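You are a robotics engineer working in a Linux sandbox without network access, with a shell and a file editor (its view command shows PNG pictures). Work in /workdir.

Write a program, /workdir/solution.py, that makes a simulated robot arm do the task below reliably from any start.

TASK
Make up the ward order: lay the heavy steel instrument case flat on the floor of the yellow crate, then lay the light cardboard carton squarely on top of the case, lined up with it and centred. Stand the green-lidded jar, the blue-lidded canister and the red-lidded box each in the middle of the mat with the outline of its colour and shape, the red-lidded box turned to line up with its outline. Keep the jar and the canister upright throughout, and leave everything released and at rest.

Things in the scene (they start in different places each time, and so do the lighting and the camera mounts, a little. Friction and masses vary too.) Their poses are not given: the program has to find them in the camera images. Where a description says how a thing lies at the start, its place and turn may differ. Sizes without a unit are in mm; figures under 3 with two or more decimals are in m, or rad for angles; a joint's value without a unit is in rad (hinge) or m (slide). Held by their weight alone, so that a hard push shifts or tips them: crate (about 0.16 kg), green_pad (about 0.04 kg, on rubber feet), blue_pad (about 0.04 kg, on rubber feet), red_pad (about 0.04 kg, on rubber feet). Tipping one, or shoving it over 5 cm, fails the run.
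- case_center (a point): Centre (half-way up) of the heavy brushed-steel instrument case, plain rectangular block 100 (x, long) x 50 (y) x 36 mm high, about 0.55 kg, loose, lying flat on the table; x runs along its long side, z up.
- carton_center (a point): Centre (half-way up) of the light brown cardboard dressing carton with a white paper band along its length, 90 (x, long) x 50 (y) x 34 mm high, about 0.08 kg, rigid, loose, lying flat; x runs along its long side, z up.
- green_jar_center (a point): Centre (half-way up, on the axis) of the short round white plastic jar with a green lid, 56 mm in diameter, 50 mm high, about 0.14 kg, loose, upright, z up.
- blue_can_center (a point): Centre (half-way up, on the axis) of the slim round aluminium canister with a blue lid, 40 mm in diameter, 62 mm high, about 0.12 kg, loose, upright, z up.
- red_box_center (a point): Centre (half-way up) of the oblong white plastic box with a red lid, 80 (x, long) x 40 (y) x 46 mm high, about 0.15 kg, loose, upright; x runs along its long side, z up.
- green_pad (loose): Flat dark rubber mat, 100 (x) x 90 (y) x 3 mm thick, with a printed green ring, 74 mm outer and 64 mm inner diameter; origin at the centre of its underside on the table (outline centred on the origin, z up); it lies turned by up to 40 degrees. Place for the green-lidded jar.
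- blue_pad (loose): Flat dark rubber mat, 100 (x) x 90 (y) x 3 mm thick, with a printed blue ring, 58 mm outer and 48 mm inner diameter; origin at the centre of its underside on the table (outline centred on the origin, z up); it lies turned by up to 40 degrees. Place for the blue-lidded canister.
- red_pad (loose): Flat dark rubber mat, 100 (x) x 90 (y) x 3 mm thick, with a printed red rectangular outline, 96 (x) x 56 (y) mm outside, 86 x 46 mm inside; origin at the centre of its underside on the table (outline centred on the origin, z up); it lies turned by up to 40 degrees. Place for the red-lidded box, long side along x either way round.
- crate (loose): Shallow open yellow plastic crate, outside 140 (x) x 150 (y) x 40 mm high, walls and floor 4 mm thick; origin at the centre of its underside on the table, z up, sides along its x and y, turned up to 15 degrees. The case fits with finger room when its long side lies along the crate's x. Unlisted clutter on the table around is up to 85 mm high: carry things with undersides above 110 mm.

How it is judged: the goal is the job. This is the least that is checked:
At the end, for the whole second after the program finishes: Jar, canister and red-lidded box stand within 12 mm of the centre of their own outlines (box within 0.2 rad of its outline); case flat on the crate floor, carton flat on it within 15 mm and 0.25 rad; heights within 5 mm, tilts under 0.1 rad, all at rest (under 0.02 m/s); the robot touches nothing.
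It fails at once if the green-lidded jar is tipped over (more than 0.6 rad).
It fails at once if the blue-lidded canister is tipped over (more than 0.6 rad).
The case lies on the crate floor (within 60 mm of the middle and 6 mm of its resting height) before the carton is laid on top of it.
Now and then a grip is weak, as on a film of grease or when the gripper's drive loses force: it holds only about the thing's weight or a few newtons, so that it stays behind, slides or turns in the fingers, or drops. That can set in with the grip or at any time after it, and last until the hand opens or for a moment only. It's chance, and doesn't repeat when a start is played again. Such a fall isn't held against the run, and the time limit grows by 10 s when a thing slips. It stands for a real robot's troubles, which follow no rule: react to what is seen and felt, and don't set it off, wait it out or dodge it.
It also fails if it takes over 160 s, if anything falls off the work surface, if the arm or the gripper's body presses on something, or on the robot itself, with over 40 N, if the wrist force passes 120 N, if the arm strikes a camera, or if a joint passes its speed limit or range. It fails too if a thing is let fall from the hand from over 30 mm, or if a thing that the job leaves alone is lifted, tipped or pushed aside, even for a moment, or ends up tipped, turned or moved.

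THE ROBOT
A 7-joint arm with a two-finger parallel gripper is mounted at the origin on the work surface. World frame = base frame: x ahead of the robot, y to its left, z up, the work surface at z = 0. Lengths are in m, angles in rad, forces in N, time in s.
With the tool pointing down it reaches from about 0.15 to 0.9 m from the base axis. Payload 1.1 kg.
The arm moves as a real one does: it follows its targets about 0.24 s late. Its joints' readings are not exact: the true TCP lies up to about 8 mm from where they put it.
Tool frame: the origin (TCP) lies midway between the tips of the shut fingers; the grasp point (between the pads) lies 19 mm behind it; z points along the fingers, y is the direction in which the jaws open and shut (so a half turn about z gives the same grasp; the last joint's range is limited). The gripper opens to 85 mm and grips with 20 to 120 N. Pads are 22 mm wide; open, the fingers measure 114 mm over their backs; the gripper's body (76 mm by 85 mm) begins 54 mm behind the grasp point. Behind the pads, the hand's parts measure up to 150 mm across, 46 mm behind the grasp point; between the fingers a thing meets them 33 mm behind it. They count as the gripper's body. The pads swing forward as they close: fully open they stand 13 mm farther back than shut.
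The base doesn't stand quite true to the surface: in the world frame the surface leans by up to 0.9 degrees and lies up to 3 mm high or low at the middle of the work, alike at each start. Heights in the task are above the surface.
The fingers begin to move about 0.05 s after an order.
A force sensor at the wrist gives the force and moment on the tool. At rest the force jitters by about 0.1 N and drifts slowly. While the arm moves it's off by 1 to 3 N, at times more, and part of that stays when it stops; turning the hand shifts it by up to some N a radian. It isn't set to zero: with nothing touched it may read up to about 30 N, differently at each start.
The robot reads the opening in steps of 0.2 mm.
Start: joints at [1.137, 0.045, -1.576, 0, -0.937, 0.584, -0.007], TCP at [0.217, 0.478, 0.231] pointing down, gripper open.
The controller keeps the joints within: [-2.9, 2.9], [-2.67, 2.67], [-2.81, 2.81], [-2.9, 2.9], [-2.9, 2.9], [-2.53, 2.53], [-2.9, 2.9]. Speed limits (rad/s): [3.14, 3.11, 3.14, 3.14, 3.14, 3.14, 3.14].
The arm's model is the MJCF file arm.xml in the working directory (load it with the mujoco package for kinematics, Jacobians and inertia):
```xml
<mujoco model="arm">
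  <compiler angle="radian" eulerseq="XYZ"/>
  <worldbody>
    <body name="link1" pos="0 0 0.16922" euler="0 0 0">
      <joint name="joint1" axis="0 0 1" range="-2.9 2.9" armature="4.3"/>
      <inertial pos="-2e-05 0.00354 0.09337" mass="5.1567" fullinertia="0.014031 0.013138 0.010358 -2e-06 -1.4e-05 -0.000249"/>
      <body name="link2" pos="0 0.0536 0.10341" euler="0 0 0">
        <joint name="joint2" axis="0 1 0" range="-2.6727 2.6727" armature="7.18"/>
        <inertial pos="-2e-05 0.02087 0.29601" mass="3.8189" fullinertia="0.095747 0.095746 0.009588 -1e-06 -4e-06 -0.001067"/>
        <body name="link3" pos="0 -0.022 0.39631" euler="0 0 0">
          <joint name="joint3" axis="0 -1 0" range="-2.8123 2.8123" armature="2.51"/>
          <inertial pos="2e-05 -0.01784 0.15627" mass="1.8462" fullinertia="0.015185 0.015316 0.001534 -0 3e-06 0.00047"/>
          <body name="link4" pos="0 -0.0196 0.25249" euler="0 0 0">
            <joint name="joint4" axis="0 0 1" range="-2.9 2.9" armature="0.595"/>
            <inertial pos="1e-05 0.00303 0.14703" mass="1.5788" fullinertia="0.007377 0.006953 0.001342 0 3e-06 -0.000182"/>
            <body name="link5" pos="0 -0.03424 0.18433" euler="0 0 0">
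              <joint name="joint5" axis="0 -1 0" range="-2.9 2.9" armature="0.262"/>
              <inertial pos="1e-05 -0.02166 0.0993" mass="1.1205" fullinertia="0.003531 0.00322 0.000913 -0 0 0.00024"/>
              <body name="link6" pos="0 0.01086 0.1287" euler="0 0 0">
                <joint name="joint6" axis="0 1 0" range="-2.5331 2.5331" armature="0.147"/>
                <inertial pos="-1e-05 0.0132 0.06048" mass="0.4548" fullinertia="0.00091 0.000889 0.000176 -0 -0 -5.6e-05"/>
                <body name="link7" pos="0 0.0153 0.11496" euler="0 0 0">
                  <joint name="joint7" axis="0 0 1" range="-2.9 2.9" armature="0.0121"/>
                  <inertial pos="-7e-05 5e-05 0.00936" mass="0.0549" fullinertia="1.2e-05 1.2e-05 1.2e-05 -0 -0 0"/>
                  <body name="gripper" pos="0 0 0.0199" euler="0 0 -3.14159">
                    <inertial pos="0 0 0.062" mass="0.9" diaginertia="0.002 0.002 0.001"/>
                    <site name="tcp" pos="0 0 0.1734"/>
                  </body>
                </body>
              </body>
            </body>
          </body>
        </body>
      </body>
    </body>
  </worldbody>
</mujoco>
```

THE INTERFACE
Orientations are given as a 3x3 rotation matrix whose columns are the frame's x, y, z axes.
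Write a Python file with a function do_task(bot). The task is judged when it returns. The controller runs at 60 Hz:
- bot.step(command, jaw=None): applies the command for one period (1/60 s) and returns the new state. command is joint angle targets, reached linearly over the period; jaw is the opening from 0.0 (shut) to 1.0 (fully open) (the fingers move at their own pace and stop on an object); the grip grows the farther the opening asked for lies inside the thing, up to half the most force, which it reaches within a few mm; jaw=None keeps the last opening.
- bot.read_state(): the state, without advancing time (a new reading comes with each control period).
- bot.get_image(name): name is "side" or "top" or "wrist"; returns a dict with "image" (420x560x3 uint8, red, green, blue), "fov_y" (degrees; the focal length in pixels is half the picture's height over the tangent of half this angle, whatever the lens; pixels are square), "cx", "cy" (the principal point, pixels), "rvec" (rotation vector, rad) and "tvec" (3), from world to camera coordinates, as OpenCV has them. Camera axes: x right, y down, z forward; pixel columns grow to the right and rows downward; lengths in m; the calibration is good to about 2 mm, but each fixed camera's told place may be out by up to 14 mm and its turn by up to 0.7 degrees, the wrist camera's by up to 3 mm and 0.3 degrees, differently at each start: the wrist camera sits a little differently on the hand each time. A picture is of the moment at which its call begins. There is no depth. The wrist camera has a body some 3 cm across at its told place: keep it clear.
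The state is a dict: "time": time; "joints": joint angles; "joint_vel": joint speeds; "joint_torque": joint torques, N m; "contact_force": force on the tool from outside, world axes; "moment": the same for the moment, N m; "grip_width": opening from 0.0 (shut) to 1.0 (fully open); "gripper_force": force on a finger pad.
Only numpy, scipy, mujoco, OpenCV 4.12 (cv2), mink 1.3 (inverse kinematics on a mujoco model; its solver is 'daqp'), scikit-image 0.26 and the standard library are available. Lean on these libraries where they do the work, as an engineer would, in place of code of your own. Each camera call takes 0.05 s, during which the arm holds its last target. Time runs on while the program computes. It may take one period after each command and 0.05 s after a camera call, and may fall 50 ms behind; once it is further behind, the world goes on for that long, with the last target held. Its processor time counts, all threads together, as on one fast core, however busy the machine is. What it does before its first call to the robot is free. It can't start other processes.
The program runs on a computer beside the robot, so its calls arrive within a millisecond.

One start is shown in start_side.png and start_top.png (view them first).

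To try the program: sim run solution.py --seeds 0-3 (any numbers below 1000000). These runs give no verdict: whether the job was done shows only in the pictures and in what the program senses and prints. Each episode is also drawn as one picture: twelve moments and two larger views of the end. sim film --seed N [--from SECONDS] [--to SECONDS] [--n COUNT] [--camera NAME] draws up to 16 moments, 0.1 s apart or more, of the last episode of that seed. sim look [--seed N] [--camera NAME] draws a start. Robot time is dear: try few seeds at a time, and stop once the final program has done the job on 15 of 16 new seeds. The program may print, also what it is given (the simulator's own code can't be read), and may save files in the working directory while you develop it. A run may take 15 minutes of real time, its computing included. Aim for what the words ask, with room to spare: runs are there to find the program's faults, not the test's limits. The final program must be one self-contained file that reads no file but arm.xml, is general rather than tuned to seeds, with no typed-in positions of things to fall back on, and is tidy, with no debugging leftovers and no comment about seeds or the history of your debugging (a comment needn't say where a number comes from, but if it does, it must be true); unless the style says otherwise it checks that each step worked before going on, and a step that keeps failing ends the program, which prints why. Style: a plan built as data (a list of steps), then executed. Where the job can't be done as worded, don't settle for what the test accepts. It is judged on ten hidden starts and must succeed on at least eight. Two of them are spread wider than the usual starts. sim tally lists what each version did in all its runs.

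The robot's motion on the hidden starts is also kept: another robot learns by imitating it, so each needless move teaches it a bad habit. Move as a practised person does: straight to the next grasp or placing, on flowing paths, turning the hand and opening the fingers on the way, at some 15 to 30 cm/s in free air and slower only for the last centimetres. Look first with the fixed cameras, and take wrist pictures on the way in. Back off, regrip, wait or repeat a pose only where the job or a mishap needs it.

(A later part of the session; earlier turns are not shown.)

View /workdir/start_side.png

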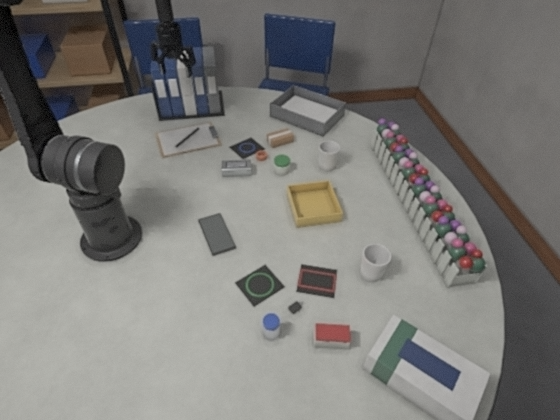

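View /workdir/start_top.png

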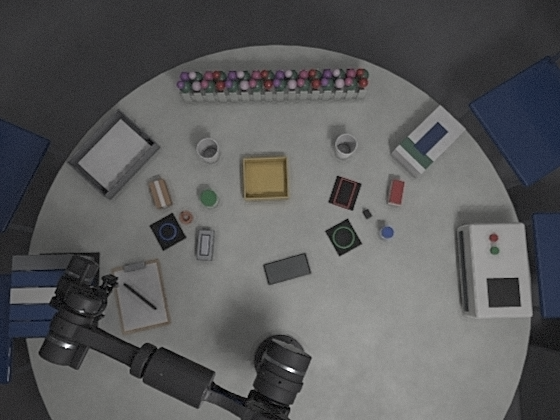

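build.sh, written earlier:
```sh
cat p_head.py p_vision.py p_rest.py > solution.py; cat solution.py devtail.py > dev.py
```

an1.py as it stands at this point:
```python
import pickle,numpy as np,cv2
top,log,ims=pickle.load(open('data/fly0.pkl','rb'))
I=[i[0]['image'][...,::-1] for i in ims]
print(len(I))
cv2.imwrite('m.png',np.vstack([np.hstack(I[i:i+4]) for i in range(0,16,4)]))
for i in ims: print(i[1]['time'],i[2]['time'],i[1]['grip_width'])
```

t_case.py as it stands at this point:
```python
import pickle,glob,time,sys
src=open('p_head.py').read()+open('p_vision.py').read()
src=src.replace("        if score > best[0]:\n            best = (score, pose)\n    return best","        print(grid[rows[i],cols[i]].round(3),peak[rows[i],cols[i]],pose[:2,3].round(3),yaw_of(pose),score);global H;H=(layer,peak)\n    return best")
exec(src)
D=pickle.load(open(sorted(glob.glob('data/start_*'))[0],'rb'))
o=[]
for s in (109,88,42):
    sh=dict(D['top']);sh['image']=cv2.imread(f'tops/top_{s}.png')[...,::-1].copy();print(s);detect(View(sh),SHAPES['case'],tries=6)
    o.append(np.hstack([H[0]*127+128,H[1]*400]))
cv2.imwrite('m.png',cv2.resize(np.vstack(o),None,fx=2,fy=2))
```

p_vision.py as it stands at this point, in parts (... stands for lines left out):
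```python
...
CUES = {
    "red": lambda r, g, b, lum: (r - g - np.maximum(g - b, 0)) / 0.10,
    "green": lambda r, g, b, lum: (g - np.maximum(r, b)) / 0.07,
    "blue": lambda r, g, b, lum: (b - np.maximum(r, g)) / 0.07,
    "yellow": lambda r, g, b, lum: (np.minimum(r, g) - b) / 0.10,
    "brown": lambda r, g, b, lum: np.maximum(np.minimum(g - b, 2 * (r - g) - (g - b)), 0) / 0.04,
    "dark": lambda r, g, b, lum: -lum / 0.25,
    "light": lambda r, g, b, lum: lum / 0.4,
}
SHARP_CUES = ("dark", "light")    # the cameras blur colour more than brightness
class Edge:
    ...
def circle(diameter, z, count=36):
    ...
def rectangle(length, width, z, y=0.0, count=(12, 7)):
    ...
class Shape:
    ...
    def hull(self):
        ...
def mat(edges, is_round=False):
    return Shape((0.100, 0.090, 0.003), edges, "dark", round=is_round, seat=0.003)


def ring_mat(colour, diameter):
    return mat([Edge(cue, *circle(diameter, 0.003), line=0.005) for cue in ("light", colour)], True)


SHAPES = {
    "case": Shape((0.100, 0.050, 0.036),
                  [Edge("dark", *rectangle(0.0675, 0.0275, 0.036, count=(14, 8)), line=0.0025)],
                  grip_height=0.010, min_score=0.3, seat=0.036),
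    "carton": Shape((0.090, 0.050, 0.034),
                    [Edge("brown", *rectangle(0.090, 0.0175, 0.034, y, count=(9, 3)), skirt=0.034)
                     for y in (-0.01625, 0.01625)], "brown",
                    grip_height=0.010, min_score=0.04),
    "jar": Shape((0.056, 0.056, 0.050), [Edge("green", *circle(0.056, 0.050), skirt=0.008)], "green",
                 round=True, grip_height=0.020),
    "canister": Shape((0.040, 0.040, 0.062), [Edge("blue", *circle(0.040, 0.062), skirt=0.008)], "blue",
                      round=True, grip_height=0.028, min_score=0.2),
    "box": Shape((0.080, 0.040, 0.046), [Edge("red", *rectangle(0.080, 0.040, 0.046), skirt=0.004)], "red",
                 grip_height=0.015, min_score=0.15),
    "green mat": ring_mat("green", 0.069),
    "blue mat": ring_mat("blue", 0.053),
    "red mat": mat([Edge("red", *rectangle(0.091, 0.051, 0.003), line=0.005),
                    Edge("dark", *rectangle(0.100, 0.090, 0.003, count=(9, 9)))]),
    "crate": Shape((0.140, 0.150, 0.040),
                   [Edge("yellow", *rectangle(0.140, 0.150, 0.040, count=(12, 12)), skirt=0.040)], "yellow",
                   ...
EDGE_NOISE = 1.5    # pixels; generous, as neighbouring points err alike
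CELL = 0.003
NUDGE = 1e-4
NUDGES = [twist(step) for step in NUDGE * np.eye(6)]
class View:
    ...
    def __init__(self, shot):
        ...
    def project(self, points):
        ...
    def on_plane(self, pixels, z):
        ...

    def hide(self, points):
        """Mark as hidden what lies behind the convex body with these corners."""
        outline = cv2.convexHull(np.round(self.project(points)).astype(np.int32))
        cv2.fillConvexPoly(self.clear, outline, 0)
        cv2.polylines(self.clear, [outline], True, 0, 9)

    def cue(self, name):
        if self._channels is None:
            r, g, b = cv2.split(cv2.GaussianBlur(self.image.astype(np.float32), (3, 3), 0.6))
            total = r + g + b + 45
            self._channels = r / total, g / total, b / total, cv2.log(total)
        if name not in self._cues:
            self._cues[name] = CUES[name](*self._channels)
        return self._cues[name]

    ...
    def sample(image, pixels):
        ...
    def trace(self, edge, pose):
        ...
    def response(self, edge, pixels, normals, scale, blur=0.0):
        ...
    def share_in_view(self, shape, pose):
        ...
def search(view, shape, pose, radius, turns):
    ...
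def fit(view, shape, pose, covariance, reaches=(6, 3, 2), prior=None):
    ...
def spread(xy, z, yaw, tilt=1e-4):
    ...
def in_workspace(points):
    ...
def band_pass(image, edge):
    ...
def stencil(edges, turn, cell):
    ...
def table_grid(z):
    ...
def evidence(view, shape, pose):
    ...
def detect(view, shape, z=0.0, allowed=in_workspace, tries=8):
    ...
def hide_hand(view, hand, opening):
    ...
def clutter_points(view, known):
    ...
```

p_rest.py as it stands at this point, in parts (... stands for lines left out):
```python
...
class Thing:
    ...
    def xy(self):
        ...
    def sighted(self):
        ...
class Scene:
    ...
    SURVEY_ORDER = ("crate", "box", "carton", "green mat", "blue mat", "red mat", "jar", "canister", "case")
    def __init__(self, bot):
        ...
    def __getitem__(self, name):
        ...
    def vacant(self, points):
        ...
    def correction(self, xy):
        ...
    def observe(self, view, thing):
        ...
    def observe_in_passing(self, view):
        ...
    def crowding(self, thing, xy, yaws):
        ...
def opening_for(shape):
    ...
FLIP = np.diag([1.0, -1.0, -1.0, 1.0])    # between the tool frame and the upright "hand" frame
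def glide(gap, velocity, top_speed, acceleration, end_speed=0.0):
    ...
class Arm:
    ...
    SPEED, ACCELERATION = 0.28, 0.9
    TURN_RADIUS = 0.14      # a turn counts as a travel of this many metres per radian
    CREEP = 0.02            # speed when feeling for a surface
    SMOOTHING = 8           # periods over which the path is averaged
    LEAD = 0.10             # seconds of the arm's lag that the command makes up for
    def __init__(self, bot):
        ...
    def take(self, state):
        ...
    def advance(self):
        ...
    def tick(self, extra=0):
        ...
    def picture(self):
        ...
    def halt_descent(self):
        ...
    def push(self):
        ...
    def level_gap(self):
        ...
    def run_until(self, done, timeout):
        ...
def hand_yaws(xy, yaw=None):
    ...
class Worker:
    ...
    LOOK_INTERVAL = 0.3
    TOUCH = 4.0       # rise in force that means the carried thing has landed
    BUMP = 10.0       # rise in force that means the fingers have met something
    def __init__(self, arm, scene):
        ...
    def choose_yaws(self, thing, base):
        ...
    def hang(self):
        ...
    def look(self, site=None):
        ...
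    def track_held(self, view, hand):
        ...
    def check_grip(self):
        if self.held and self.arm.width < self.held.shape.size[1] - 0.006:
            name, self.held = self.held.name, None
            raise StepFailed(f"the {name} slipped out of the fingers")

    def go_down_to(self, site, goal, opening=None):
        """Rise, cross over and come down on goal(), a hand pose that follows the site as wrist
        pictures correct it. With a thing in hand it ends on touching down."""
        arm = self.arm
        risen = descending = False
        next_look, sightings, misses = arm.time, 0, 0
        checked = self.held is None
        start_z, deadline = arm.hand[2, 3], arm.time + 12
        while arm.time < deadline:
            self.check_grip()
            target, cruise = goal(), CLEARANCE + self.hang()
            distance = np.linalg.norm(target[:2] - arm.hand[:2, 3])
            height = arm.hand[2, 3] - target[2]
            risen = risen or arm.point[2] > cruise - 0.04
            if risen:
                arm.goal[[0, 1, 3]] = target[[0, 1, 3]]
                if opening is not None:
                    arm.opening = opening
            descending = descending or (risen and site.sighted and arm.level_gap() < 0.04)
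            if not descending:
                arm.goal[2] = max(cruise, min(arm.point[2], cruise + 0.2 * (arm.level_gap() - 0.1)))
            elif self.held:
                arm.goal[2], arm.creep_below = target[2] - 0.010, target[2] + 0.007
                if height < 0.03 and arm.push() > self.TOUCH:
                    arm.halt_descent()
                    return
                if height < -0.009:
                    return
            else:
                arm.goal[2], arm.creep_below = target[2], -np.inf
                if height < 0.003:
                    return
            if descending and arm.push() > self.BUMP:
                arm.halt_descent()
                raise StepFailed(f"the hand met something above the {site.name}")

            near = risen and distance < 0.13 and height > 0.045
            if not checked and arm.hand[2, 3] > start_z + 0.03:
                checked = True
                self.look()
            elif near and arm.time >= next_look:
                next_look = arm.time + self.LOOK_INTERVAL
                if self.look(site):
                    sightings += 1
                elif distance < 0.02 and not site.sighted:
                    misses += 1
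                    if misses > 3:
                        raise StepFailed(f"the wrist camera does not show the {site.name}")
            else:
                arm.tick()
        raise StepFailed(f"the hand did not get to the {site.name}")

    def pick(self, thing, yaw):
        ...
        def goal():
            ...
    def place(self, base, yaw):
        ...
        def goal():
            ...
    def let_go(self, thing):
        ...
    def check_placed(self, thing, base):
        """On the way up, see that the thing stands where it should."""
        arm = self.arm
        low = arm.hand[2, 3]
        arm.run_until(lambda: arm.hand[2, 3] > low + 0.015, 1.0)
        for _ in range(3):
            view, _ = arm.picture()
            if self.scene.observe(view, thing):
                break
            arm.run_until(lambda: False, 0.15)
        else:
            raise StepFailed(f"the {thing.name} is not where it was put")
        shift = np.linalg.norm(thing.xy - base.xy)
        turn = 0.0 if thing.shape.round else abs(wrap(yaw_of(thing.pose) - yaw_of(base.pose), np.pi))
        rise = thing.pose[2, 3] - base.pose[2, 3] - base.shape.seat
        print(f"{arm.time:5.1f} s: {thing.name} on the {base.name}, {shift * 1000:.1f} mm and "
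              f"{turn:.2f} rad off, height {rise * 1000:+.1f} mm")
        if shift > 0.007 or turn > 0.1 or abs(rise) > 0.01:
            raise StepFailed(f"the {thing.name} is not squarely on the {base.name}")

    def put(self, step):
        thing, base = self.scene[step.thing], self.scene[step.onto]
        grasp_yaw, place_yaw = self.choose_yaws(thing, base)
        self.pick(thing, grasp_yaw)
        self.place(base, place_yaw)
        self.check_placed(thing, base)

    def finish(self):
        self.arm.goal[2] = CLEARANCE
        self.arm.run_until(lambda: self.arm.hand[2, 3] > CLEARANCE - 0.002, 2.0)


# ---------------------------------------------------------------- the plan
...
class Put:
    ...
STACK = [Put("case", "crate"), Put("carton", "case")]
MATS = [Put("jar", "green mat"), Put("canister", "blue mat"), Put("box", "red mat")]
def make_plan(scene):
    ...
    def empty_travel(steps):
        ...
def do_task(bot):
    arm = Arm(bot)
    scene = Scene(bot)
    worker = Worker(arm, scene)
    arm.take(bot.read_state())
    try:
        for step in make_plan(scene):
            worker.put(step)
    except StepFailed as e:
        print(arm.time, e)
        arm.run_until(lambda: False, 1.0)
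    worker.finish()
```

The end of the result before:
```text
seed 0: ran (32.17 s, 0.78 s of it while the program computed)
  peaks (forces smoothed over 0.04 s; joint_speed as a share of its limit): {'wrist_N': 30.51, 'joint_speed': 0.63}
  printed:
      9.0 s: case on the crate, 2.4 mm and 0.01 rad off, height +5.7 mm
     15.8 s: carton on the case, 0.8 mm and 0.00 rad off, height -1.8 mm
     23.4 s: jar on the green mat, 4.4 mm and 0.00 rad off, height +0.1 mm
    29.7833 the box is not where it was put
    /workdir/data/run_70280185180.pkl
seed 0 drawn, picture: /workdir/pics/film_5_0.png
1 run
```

```bash
cd /workdir; python rep.py data/run_70280185180.pkl
```

View /workdir/m.png

View /workdir/g.png

View /workdir/pics/film_5_0.png

```text
gaps []
2 3.92 z144 case True [ 602.7 -328.6   -7.2] d [-8.8 -2.7 -7.2] yaw -1.352 [2.8 0.4 4.4]
2 3.92 z144 canister True [ 461.5 -225.7  -10.1] d [-2.7 -1.7 -2.9] yaw 0.000 [1.  0.9 2.3]
3 4.22 z136 case True [ 602.9 -328.4   -7.8] d [ 0.2  0.2 -0.6] yaw -1.351 [0.9 0.2 2. ]
3 4.22 z136 jar True [ 457.3 -325.8   -8.8] d [-0.6 -0.1  0.2] yaw 0.000 [1.1 1.  1.9]
4 4.52 z97 case True [ 603.2 -328.    -7.8] d [0.4 0.4 0. ] yaw -1.351 [0.5 0.2 1.3]
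5 5.72      held case None [  0.2  -1.8 -10.7] [0.  0.2 0.1]
6 6.98      held case None [  0.   -1.7 -10.6] [0.  0.4 0.3]
6 6.98 z150 crate True [643.1 -39.2  -8.9] d [-5.8  0.6 -0.1] yaw -0.243 [0.3 0.4 0.8]
7 7.28      held case None [ -0.2  -1.8 -11. ] [0.  0.6 0.2]
7 7.28 z150 crate True [641.1 -38.9  -9.8] d [-2.   0.4 -1. ] yaw -0.245 [0.4 0.5 0.9]
8 7.58      held case None [ -0.1  -1.9 -11.2] [0.  0.4 0.2]
8 7.58 z143 crate True [641.2 -38.4 -11.1] d [ 0.1  0.5 -1.3] yaw -0.243 [0.4 0.4 1. ]
9 7.88      held case None [  0.2  -1.8 -11.3] [0.  0.1 0.2]
9 7.88 z77 crate True [640.4 -38.2 -11.5] d [-0.8  0.2 -0.4] yaw -0.244 [0.3 0.3 0.6]
   halt t=8.48 height 4.7
10 9.02 z28 case True [642.8 -38.3  -1.8] d [1.5 0.  5.7] yaw -0.254 [0.4 0.1 0.7]
11 10.40 z139 carton True [ 341.9 -271.7   -5.2] d [-2.8 -0.1  3.9] yaw 0.632 [2.  0.6 3.6]
12 10.72 z139 carton True [ 343.1 -270.2   -5.2] d [1.2 1.4 0.1] yaw 0.627 [0.9 0.3 1.8]
13 11.02 z103 carton True [ 344.  -269.8   -5.3] d [ 0.9  0.4 -0.2] yaw 0.627 [0.5 0.2 1.2]
14 12.28      held carton None [ -0.1  -1.7 -12.5] [ 0.  -0.7  0.1]
15 13.67      held carton None [ -0.6  -1.6 -13.4] [ 0.  -1.2  0.3]
15 13.67 z151 case True [641.7 -37.4  -2.7] d [-1.   0.9 -0.9] yaw -0.255 [0.3 0.4 1. ]
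16 13.98      held carton None [ -1.   -1.6 -14.1] [ 0.  -1.4 -0. ]
16 13.98 z151 case True [641.7 -37.7  -2.9] d [-0.  -0.3 -0.2] yaw -0.255 [0.4 0.4 1.4]
17 14.28      held carton None [ -0.9  -1.6 -15.3] [ 0.  -1.4  0.1]
17 14.28 z113 case False [641.7 -37.7  -2.9] d [0. 0. 0.] yaw -0.255 [0.4 0.4 1.4]
   halt t=15.28 height -5.5
18 15.82 z63 carton True [642.5 -37.6  31.3] d [ 0.3  0.1 -1.8] yaw -0.257 [0.4 0.2 0.7]
19 16.98 z137 jar True [ 453.7 -322.7   -9. ] d [-3.6  3.1 -0.2] yaw 0.000 [0.9 0.5 1.5]
20 17.28 z136 jar True [ 453.5 -320.7  -10.4] d [-0.2  2.  -1.4] yaw 0.000 [0.6 0.3 1.3]
21 17.58 z100 jar True [ 453.9 -319.2  -11. ] d [ 0.4  1.5 -0.6] yaw 0.000 [0.4 0.4 1.1]
22 18.78      held jar None [ -2.5  -1.7 -22.1] [ 0.  -0.8  0. ]
23 21.05      held jar None [ -2.2  -1.4 -20.8] [ 0.  -0.8 -0. ]
23 21.05 z162 green mat True [637.  290.8  -7.5] d [-5.6  1.   0.9] yaw 0.000 [0.3 1.1 2. ]
24 21.35      held jar None [ -1.9  -1.2 -21. ] [ 0.  -1.1 -0. ]
24 21.35 z160 green mat True [637.7 289.9  -7.3] d [ 0.7 -0.9  0.1] yaw 0.000 [0.3 0.6 1.8]
24 21.35 z160 box True [525.2 135.   -9.2] d [-1.7 -1.8 -1.2] yaw 1.097 [1.  0.8 1.9]
25 21.67      held jar None [ -1.7  -1.4 -20.9] [ 0.  -1.6 -0. ]
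25 21.67 z113 green mat True [638.1 289.4  -7.1] d [ 0.5 -0.4  0.2] yaw 0.000 [0.3 0.3 1.7]
   halt t=22.83 height -6.1
26 23.37 z30 jar True [641.6 286.7  -4. ] d [ 2.9 -2.3  0.1] yaw -0.673 [0.4 0.2 0.6]
27 24.18 z140 box False [525.2 135.   -9.2] d [0. 0. 0.] yaw 1.097 [1.  0.8 1.9]
28 24.48 z140 box True [526.3 132.9  -9.3] d [ 1.2 -2.2 -0. ] yaw 1.101 [0.8 0.6 1.7]
28 24.48 z140 blue mat True [418.5 369.3  -4.6] d [-2.9 -4.6  3.6] yaw 0.000 [1.5 1.1 2. ]
29 24.78 z138 box True [527.3 132.6  -9.8] d [ 1.  -0.3 -0.5] yaw 1.102 [0.6 0.3 1.3]
29 24.78 z138 red mat True [444.7 212.2  -4. ] d [ 1.1 -3.1  3.6] yaw -0.263 [0.8 0.3 1.4]
30 25.08 z93 box True [528.  132.7 -10. ] d [ 0.7  0.2 -0.2] yaw 1.102 [0.4 0.2 1. ]
31 26.25      held box None [ -0.7  -1.5 -16.7] [ 0.   0.  -0.1]
32 26.35      held box None [ -0.7  -1.6 -16.7] [ 0.   0.  -0.1]
32 26.35 z71 red mat True [445.1 212.6  -4. ] d [ 0.4  0.5 -0. ] yaw -0.262 [0.5 0.2 0.7]
33 26.67      held box None [ -0.7  -1.7 -16.7] [0.  0.  0.1]
33 26.67 z139 red mat True [444.9 212.3  -4. ] d [-0.2 -0.3 -0. ] yaw -0.262 [0.5 0.2 0.9]
34 26.97      held box None [ -0.8  -1.7 -16.9] [ 0. -0. -0.]
34 26.97 z156 red mat True [444.2 212.   -3.9] d [-0.8 -0.3  0.1] yaw -0.264 [0.6 0.3 1.1]
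35 27.27      held box None [ -0.2  -1.  -15.1] [ 0.  -0.2 -0.1]
35 27.27 z156 red mat True [444.1 212.1  -3.9] d [-0.1  0.   0. ] yaw -0.264 [0.6 0.5 1.5]
36 27.57      held box None [ -1.4  -1.5 -17.5] [ 0.   0.1 -0. ]
36 27.57 z132 red mat True [443.6 213.3  -4.6] d [-0.5  1.2 -0.7] yaw -0.265 [0.4 0.5 1.6]
37 27.87      held box None [ -1.5  -1.2 -17.7] [0.  0.2 0.1]
37 27.87 z58 red mat True [443.5 213.4  -6. ] d [-0.   0.1 -1.4] yaw -0.266 [0.3 0.4 1.2]
   halt t=28.73 height -4.2
38 29.27 z31 box False [443.6 213.5  -3. ] d [0. 0. 0.] yaw -0.266 [5. 5. 4.]
39 29.45 z77 box False [443.6 213.5  -3. ] d [0. 0. 0.] yaw -0.266 [5. 5. 4.]
40 29.62 z113 box False [443.6 213.5  -3. ] d [0. 0. 0.] yaw -0.266 [5. 5. 4.]
```

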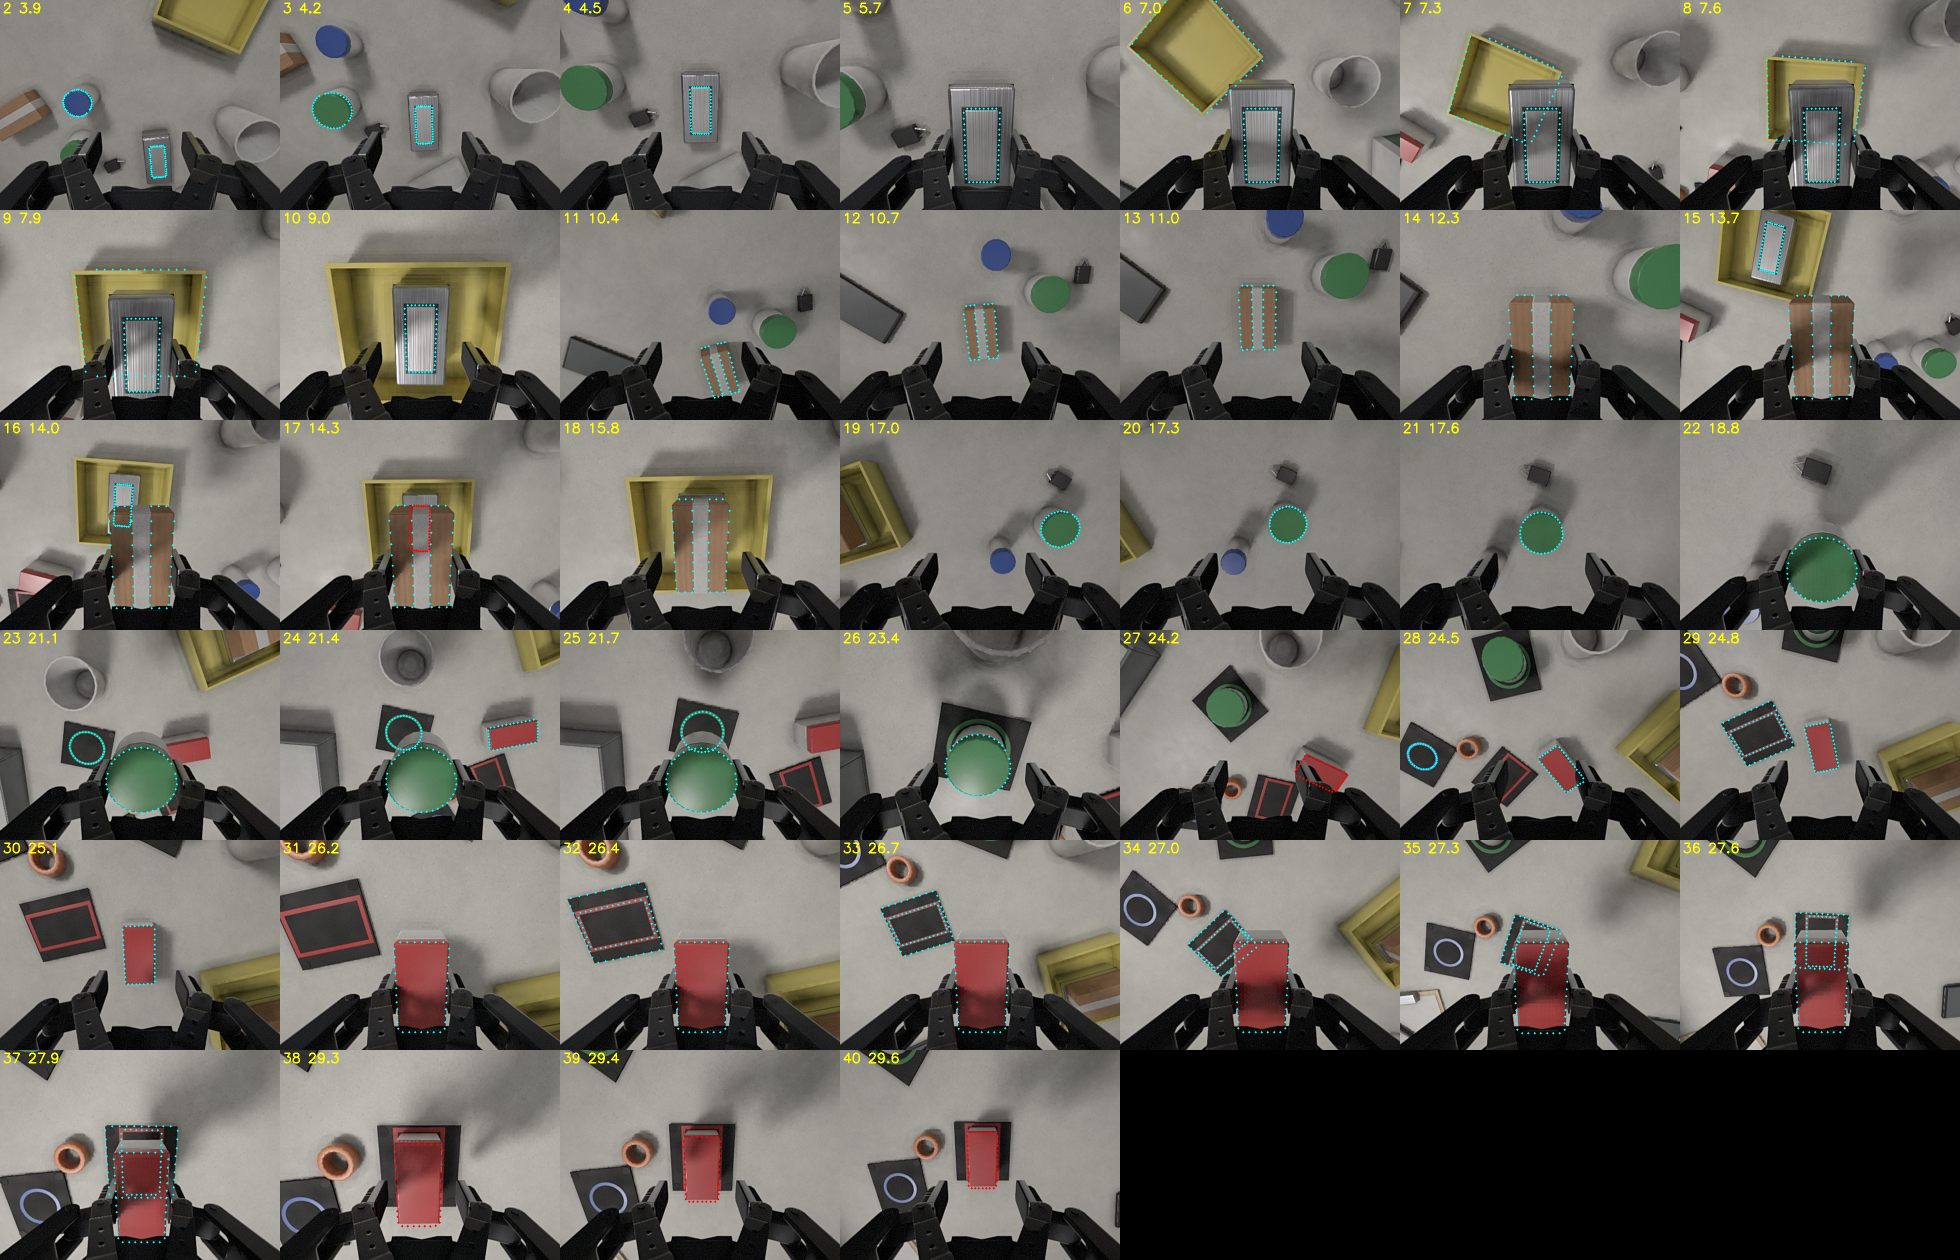

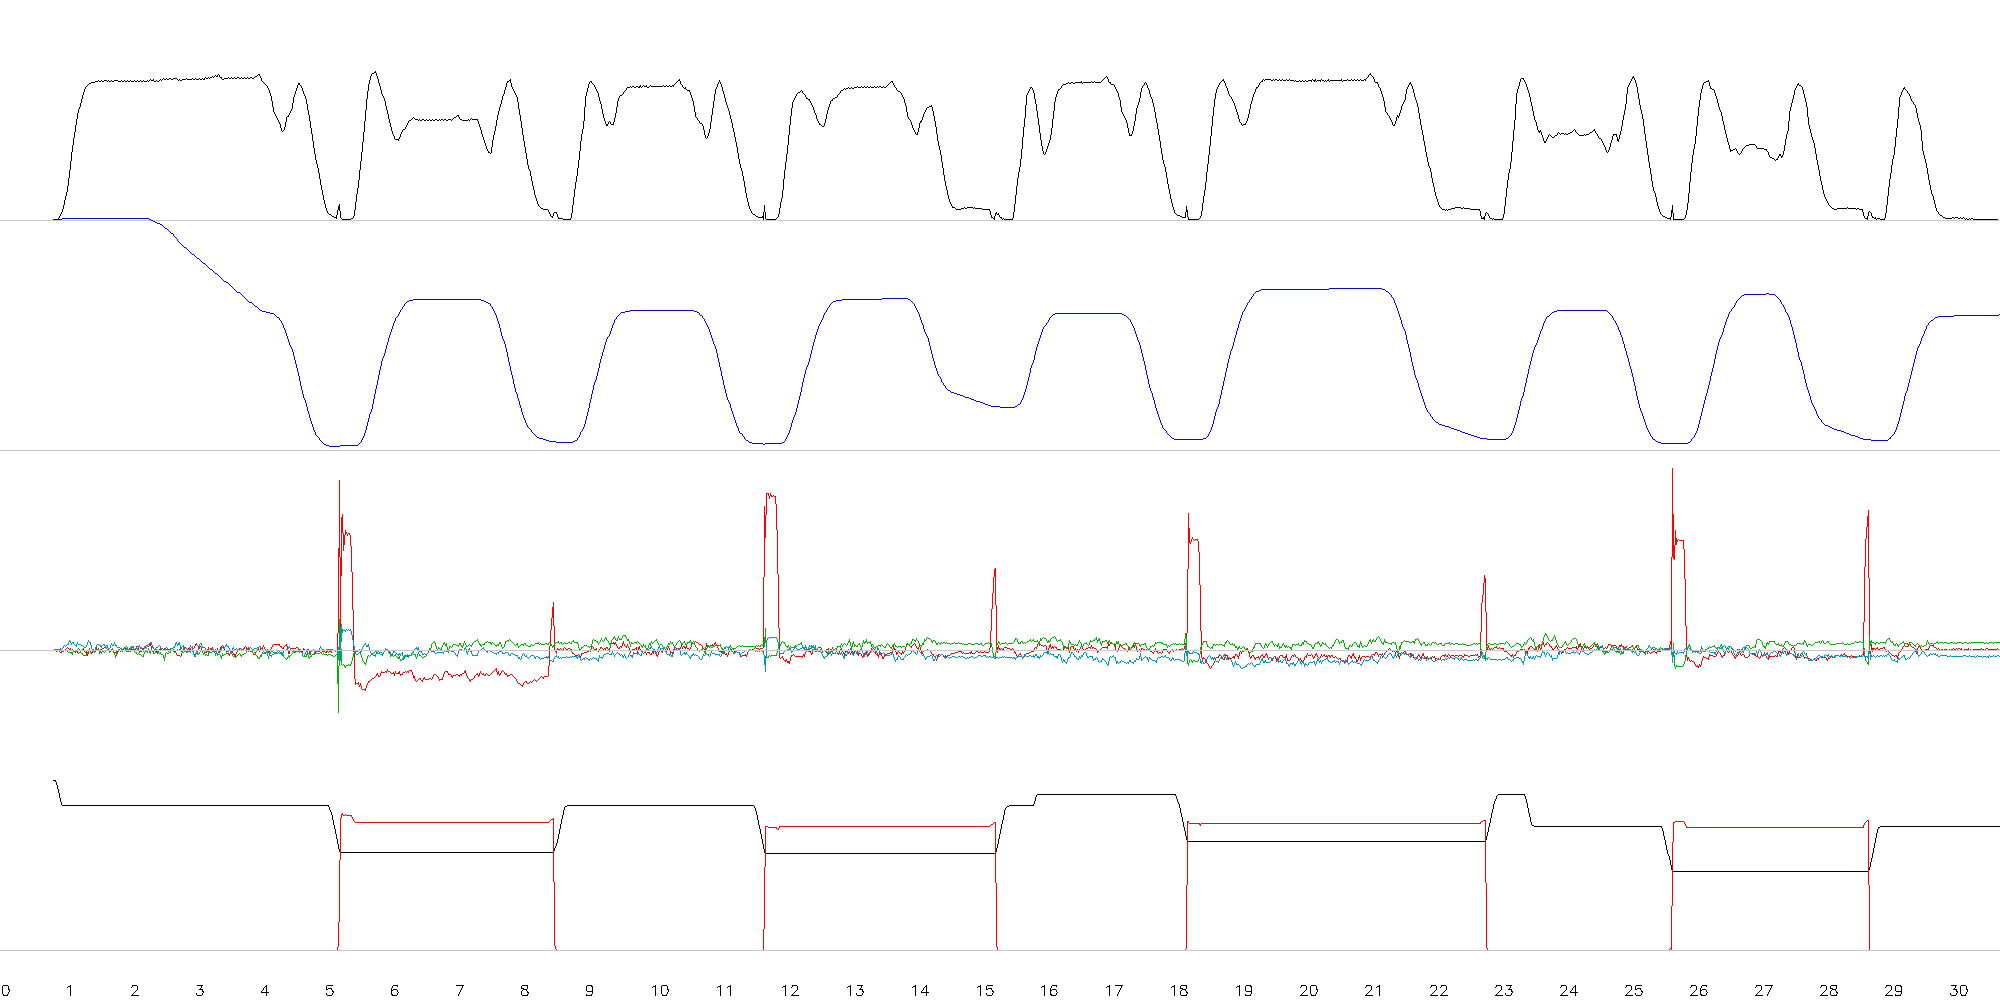

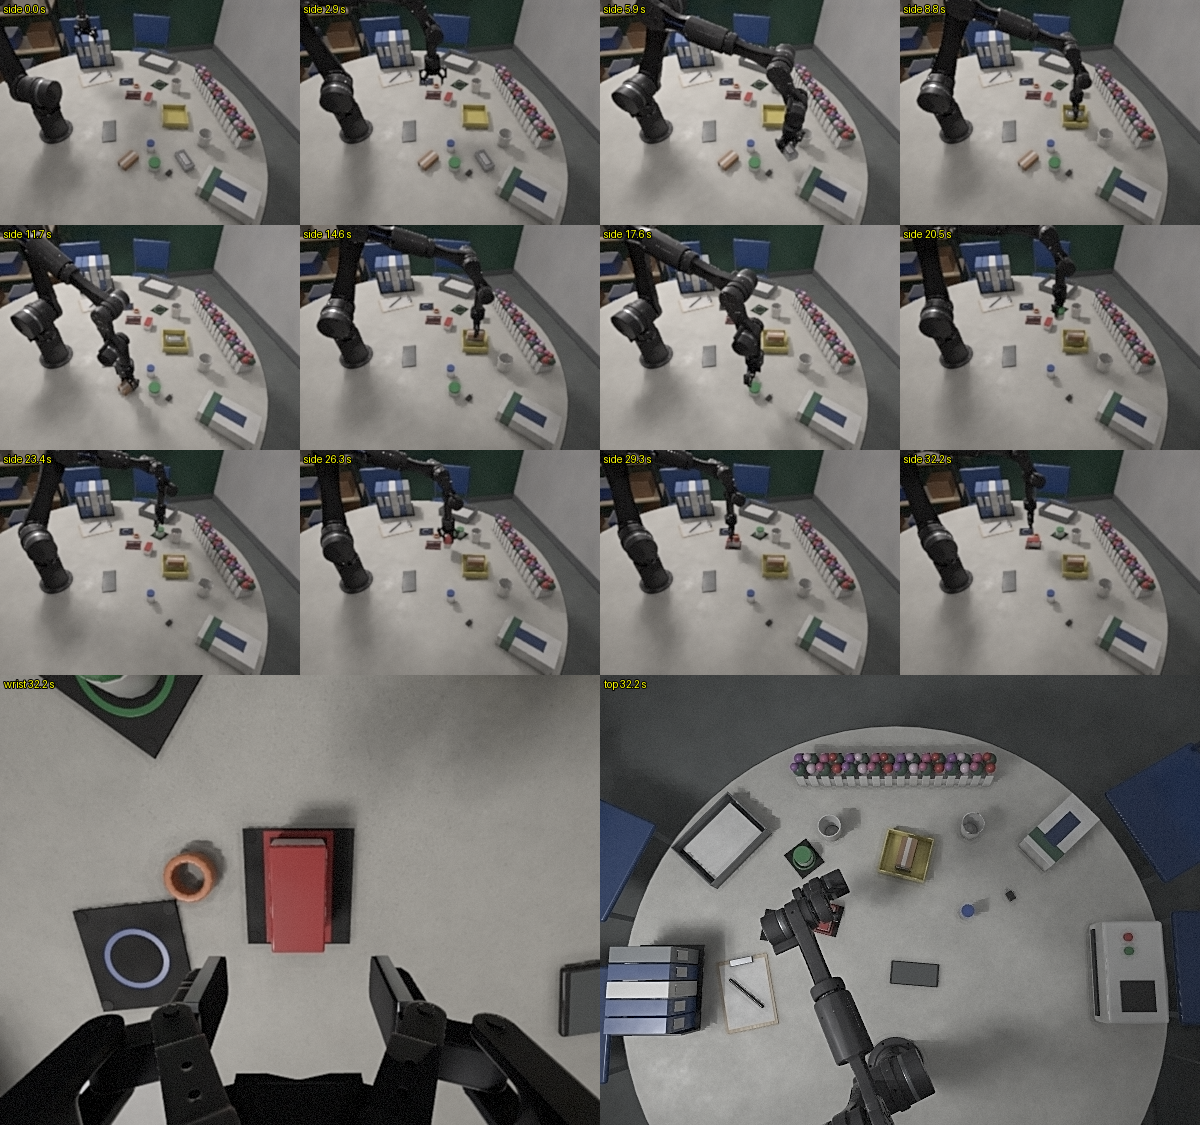

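```bash
cd /workdir; cat > bundle.py <<'E'
import sys,pickle,glob
exec(open('solution.py').read())
from scipy.optimize import least_squares
np.set_printoptions(precision=2,suppress=True,linewidth=170)
m=mujoco.MjModel.from_xml_path('arm.xml');d=mujoco.MjData(m)
def fk(q):
    d.qpos[:]=q;mujoco.mj_kinematics(m,d);T=np.eye(4);T[:3,3]=d.site_xpos[0];T[:3,:3]=d.site_xmat[0].reshape(3,3);return T@FLIP
log,ims,ev=pickle.load(open(sys.argv[1],'rb'))
held={e[1]:e for e in ev if e[0]=='held'};picked={}
for e in ev:
    if e[0]=='held':picked.setdefault(e[2],e[1])
P={}
for e in ev:
    if e[0]=='obs' and e[3] and e[1]<picked.get(e[2],999):P[e[2]]=e[5]
shots=[(k,im,st) for k,(n,im,st) in enumerate(ims) if n=='wrist']
if len(sys.argv)>2: shots+=[(-1,im,st) for im,st,_ in pickle.load(open('data/fly0.pkl','rb'))[2][:12]]
names=list(P);M=[];Q=[]
for k,im,st in shots:
    v=View(im);H=fk(st['joints']);hide_hand(v,H,st['grip_width']*.085)
    if k in held:v.hide(apply(H@held[k][5],SHAPES[held[k][2]].hull()))
    Q.append((st['joints'],v.to_camera@H))
    for n in names:
        S=SHAPES[n];blk={'crate':'case','green mat':'jar','blue mat':'canister','red mat':'box'}.get(n)
        if k>=picked.get(n,999) or (blk and k>picked.get(blk,999) and not(k in held and held[k][2]==blk)) or v.share_in_view(S,P[n])<.5: continue
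        p=search(v,S,P[n],.008,[0.])[1];p,_,vis,mt=fit(v,S,p,spread(.02,.01,.1))
        if mt<.85: continue
        for j,ed in enumerate(S.edges):
            pts,px,nn,sc=v.trace(ed,p);off=np.arange(-3,3.01,.1)
            val,seen=v.response(ed,px[:,None]+off[:,None]*nn[:,None],nn,sc)
            w=np.maximum(val-.7*val.max(1,keepdims=True),0);o=(w*off).sum(1)/(w.sum(1)+1e-9);g=seen.all(1)&(val.max(1)>.3)&(abs(o)<2)
            M.append((len(Q)-1,names.index(n),pts[g],(px+o[:,None]*nn)[g],nn[g],ed.normals[g],pts[g,2]<ed.points[g,2]-1e-6,ed.line>0 and n!='case'))
f,c=v.focal,v.centre;N=len(names)
def res(x,usek):
    k1,k2,fs=x[:3]*usek;mount=twist(x[3:9]);dq=x[9:16];po=x[16:16+4*N].reshape(N,4);dm=x[16+4*N:].reshape(N,2)
    C=[mount@X@np.linalg.inv(fk(q+dq)) for q,X in Q];R=[]
    for qi,ni,pts,px,nn,n3,sk,exact in M:
        p=pts+(0 if exact else n3*dm[ni,0]+np.outer(sk,[0,0,dm[ni,1]]))
        pc=apply(C[qi]@frame(po[ni,:3])@P[names[ni]]@frame(yaw=po[ni,3]),p);u=pc[:,:2]/pc[:,2:];r2=(u*u).sum(1,keepdims=True)
        R.append((((f*(1+fs)*u*(1+k1*r2+k2*r2**2)+c)-px)*nn).sum(1))
    return np.r_[np.concatenate(R),x[:3]*.1,x[3:6]/.003,x[6:9]/.005,dq/.005,po.ravel()/.05,dm[:,0]/.002,dm[:,1]/.005]
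for usek in ([0,0,0],[1,0,0],[1,0,1],[1,1,1]):
    r=least_squares(res,np.zeros(16+6*N),args=(np.array(usek),),loss='soft_l1',f_scale=.5,x_scale='jac');x=r.x
    print(usek,'cost',round(r.cost,1),'rms',np.sqrt(np.mean(r.fun**2)).round(3),'k',(x[:3]*100),'mount',x[3:9]*1e3,'dq',x[9:16]*1e3)
    for i,n in enumerate(names):print('    ',n,(P[n][:3,3]+x[16+4*i:19+4*i])*1e3,'grow,skirt',x[16+4*N+2*i:18+4*N+2*i]*1e3)
E
OPENBLAS_NUM_THREADS=1 python bundle.py data/run_70280185180.pkl fly
```

```text
[0, 0, 0] cost 229.5 rms 0.511 k [0. 0. 0.] mount [ 2.13  0.97  2.59 -2.51 -3.07 -2.93] dq [-0.19 -9.15  8.44  1.19 -3.17 -2.71  1.08]
     case [ 607.1  -328.05    6.6 ] grow,skirt [-0.21  0.  ]
     canister [ 468.02 -223.56    4.69] grow,skirt [-0.75  0.57]
     jar [ 463.58 -324.09    5.5 ] grow,skirt [-0.98 -3.11]
     crate [651.46 -37.82   3.32] grow,skirt [-0.84 -4.68]
     carton [ 351.29 -270.8     5.11] grow,skirt [0.2  2.74]
     green mat [647.03 292.34   5.41] grow,skirt [ 0. -0.]
     box [534.44 138.3    2.99] grow,skirt [-0.55 -1.59]
     blue mat [428.13 374.31   5.6 ] grow,skirt [0. 0.]
     red mat [452.19 217.65   4.62] grow,skirt [-0.01  0.  ]
[1, 0, 0] cost 229.2 rms 0.512 k [ 0.11 -0.    0.  ] mount [ 2.1   0.93  2.55 -2.8  -2.99 -2.95] dq [-0.2  -8.61  8.7   1.11 -2.97 -2.28  1.1 ]
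     case [ 607.05 -328.07    6.28] grow,skirt [-0.21  0.  ]
     canister [ 467.99 -223.6     4.46] grow,skirt [-0.75  0.58]
     jar [ 463.52 -324.11    5.21] grow,skirt [-0.97 -3.06]
     crate [651.4  -37.86   2.93] grow,skirt [-0.82 -4.53]
     carton [ 351.25 -270.81    4.92] grow,skirt [0.2  2.73]
     green mat [647.01 292.26   5.03] grow,skirt [-0.  0.]
     box [534.42 138.24   2.71] grow,skirt [-0.55 -1.56]
     blue mat [428.12 374.24   5.26] grow,skirt [0. 0.]
     red mat [452.17 217.6    4.36] grow,skirt [-0.02  0.  ]
[1, 0, 1] cost 228.6 rms 0.511 k [ 0.08 -0.   -0.22] mount [ 2.07  0.96  1.99 -2.72 -2.88 -2.98] dq [-0.18 -9.5   8.66  1.05 -4.31 -3.66  1.12]
     case [ 607.1  -328.12    6.74] grow,skirt [-0.21  0.  ]
     canister [ 468.   -223.63    4.76] grow,skirt [-0.75  0.56]
     jar [ 463.54 -324.16    5.55] grow,skirt [-0.98 -3.11]
     crate [651.49 -37.89   3.37] grow,skirt [-0.81 -4.52]
     carton [ 351.27 -270.85    5.22] grow,skirt [0.21 2.74]
     green mat [647.13 292.29   5.59] grow,skirt [ 0. -0.]
     box [534.48 138.24   3.08] grow,skirt [-0.55 -1.54]
     blue mat [428.22 374.31   5.74] grow,skirt [0. 0.]
     red mat [452.25 217.61   4.69] grow,skirt [-0.02  0.  ]
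[1, 1, 1] cost 228.5 rms 0.511 k [ 0.28 -0.23 -0.23] mount [ 2.06  0.93  2.05 -2.84 -2.84 -3.  ] dq [-0.18 -9.42  8.71  1.03 -4.21 -3.45  1.14]
     case [ 607.07 -328.12    6.75] grow,skirt [-0.21 -0.  ]
     canister [ 467.97 -223.63    4.8 ] grow,skirt [-0.75  0.57]
     jar [ 463.5  -324.16    5.55] grow,skirt [-0.97 -3.07]
     crate [651.47 -37.9    3.4 ] grow,skirt [-0.81 -4.5 ]
     carton [ 351.25 -270.84    5.27] grow,skirt [0.21 2.73]
     green mat [647.12 292.26   5.59] grow,skirt [-0.  0.]
     box [534.46 138.22   3.09] grow,skirt [-0.54 -1.52]
     blue mat [428.22 374.28   5.76] grow,skirt [0. 0.]
     red mat [452.23 217.59   4.71] grow,skirt [-0.02  0.  ]
```

```bash
cd /workdir; python - <<'E'
s=open('p_vision.py').read()
s=s.replace('circle(0.056, 0.050), skirt=0.008','circle(0.0542, 0.050), skirt=0.005').replace('circle(0.040, 0.062), skirt=0.008','circle(0.0386, 0.062), skirt=0.008').replace('rectangle(0.080, 0.040, 0.046), skirt=0.004','rectangle(0.079, 0.039, 0.046), skirt=0.003').replace('rectangle(0.140, 0.150, 0.040, count=(12, 12)), skirt=0.040','rectangle(0.1384, 0.1484, 0.040, count=(12, 12)), skirt=0.036').replace('rectangle(0.0675, 0.0275,','rectangle(0.0672, 0.0272,')
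s=s.replace('''SHAPES = {''','''# Coloured areas show a little smaller in the pictures than the things are.
SHAPES = {''')
s=s.replace('''    def cue(self, name):''','''    def hide_lines(self, shape, pose):
        """Mark as hidden the lines drawn on a shape."""
        for edge in shape.edges:
            if edge.line:
                _, pixels, _, scale = self.trace(edge, pose)
                outline = cv2.convexHull(np.round(pixels).astype(np.int32))
                cv2.polylines(self.clear, [outline], True, 0, int(edge.line * scale.mean()) + 2)

    def cue(self, name):''')
open('p_vision.py','w').write(s)

s=open('p_rest.py').read()
s=s.replace('''            view, _ = arm.picture()
            if self.scene.observe(view, thing):''','''            view, _ = arm.picture()
            if base.shape.fill == "dark":
                view.hide_lines(base.shape, base.pose)
            if self.scene.observe(view, thing):''')
s=s.replace('''            name, self.held = self.held.name, None
            raise StepFailed(f"the {name} slipped out of the fingers")''','''            thing, self.held = self.held, None
            thing.pose = frame(apply(self.arm.hand, self.in_hand[:3, 3]), yaw_of(self.arm.hand))
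            raise StepFailed(f"the {thing.name} slipped out of the fingers")''')
s=s.replace('''            risen = risen or arm.point[2] > cruise - 0.04
''','''            risen = risen or arm.point[2] > cruise - 0.04 or (distance < 0.012 and abs(target[3] - arm.point[3]) < 0.2)
''')
s=s.replace('''        grasp_yaw, place_yaw = self.choose_yaws(thing, base)
        self.pick(thing, grasp_yaw)
''','''        grasp_yaw, place_yaw = self.choose_yaws(thing, base)
        if not self.held:
            self.pick(thing, grasp_yaw)
''')
s=s.replace('''    def finish(self):''','''    def recover(self, step):
        """After a failed try: get clear, and find the thing again unless it is still in the hand."""
        arm, thing = self.arm, self.scene[step.thing]
        if self.held:
            return
        arm.opening = opening_for(thing.shape)
        arm.goal[:] = [*thing.xy, max(arm.hand[2, 3], 0.11), arm.point[3]]
        arm.run_until(lambda: False, 0.8)
        view, _ = arm.picture()
        level = self.scene.correction(thing.xy)[2]
        score, pose = max((detect(view, thing.shape, level + z) for z in (0.002, 0.04)), key=lambda f: f[0])
        print("refind", score, pose)
        if score < thing.shape.min_score:
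            raise GiveUp(f"the {thing.name} is not to be seen")
        thing.pose, thing.covariance = pose, spread(0.005, 0.006, 0.05)
        self.scene.observe(view, thing)

    def finish(self):''')
i=s.index('    try:\n        for step in make_plan')
s=s[:i]+'''    try:
        for step in make_plan(scene):
            for _ in range(ATTEMPTS):
                try:
                    worker.put(step)
                    break
                except StepFailed as why:
                    print(f"{arm.time:5.1f} s: {why}")
                    worker.recover(step)
    except GiveUp as why:
        print(why)
    worker.finish()
'''
open('p_rest.py','w').write(s)
E
sh build.sh; sim run dev.py --seeds 1-4
```

```text
seed 1: ran (42.23 s, 0.73 s of it while the program computed)
  peaks (forces smoothed over 0.04 s; joint_speed as a share of its limit): {'wrist_N': 30.81, 'joint_speed': 0.29}
  printed:
      8.9 s: case on the crate, 1.2 mm and 0.00 rad off, height -0.4 mm
     16.0 s: carton on the case, 1.1 mm and 0.00 rad off, height -4.1 mm
     21.8 s: canister on the blue mat, 5.9 mm and 0.00 rad off, height +1.6 mm
     30.4 s: jar on the green mat, 2.1 mm and 0.00 rad off, height +3.9 mm
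     40.4 s: box on the red mat, 1.5 mm and 0.00 rad off, height +1.0 mm
    /workdir/data/run_257479760786.pkl
seed 2: ran (38.27 s, 1.22 s of it while the program computed)
  peaks (forces smoothed over 0.04 s; joint_speed as a share of its limit): {'wrist_N': 28.63, 'joint_speed': 0.46}
  printed:
      3.8 s: the case slipped out of the fingers
    refind 0.7721146 [[ 7.43189675e-01  6.69080792e-01 -2.38188858e-07  4.43067364e-01]
     [-6.69080792e-01  7.43189675e-01  2.26012527e-07  4.18167201e-01]
     [ 3.28240141e-07 -8.60258708e-09  1.00000000e+00 -5.51182706e-03]
     [ 0.00000000e+00  0.00000000e+00  0.00000000e+00  1.00000000e+00]]
     10.4 s: case on the crate, 1.3 mm and 0.00 rad off, height +1.6 mm
     13.0 s: the carton slipped out of the fingers
    refind 0.48074174 [[ 9.75623239e-01 -2.19452261e-01  5.60620957e-08  5.00126951e-01]
     [ 2.19452261e-01  9.75623239e-01  4.71114830e-08 -2.90316269e-01]
     [-6.50342048e-08 -3.36601040e-08  1.00000000e+00 -7.87382067e-03]
     [ 0.00000000e+00  0.00000000e+00  0.00000000e+00  1.00000000e+00]]
     18.7 s: carton on the case, 1.4 mm and 0.00 rad off, height -5.0 mm
     24.1 s: canister on the blue mat, 0.2 mm and 0.00 rad off, height +2.7 mm
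     30.6 s: jar on the green mat, 1.0 mm and 0.00 rad off, height +4.4 mm
     36.4 s: box on the red mat, 2.0 mm and 0.01 rad off, height +1.8 mm
    /workdir/data/run_277716184500.pkl
seed 3: ran (34.88 s, 0.73 s of it while the program computed)
  peaks (forces smoothed over 0.04 s; joint_speed as a share of its limit): {'wrist_N': 28.06, 'joint_speed': 0.56}
  printed:
      8.3 s: case on the crate, 1.0 mm and 0.00 rad off, height -0.9 mm
     14.6 s: carton on the case, 5.4 mm and 0.00 rad off, height -4.2 mm
     19.7 s: jar on the green mat, 2.1 mm and 0.00 rad off, height +5.6 mm
     22.1 s: the canister slipped out of the fingers
    refind 0.66874677 [[ 9.99999981e-01 -1.95549297e-04 -7.26534374e-08  3.80135762e-01]
     [ 1.95549297e-04  9.99999981e-01 -1.20548875e-08 -1.68143869e-01]
     [ 7.26557934e-08  1.20406799e-08  1.00000000e+00 -2.66204054e-04]
     [ 0.00000000e+00  0.00000000e+00  0.00000000e+00  1.00000000e+00]]
     27.4 s: canister on the blue mat, 1.0 mm and 0.00 rad off, height +3.6 mm
     33.0 s: box on the red mat, 1.8 mm and 0.00 rad off, height -0.0 mm
    /workdir/data/run_263968775847.pkl
seed 4: ran (35.37 s, 0.72 s of it while the program computed)
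  peaks (forces smoothed over 0.04 s; joint_speed as a share of its limit): {'wrist_N': 28.93, 'joint_speed': 0.52}
  printed:
      7.6 s: case on the crate, 1.1 mm and 0.00 rad off, height -1.4 mm
     13.8 s: carton on the case, 0.9 mm and 0.01 rad off, height -3.3 mm
     19.6 s: canister on the blue mat, 5.2 mm and 0.00 rad off, height +4.8 mm
     26.2 s: box on the red mat, 1.6 mm and 0.01 rad off, height +2.1 mm
     33.5 s: jar on the green mat, 3.8 mm and 0.00 rad off, height +3.9 mm
    /workdir/data/run_253398946627.pkl
seed 1 drawn, picture: /workdir/pics/film_9_1.png
seed 2 drawn, picture: /workdir/pics/film_9_2.png
seed 3 drawn, picture: /workdir/pics/film_9_3.png
seed 4 drawn, picture: /workdir/pics/film_9_4.png
4 run
```

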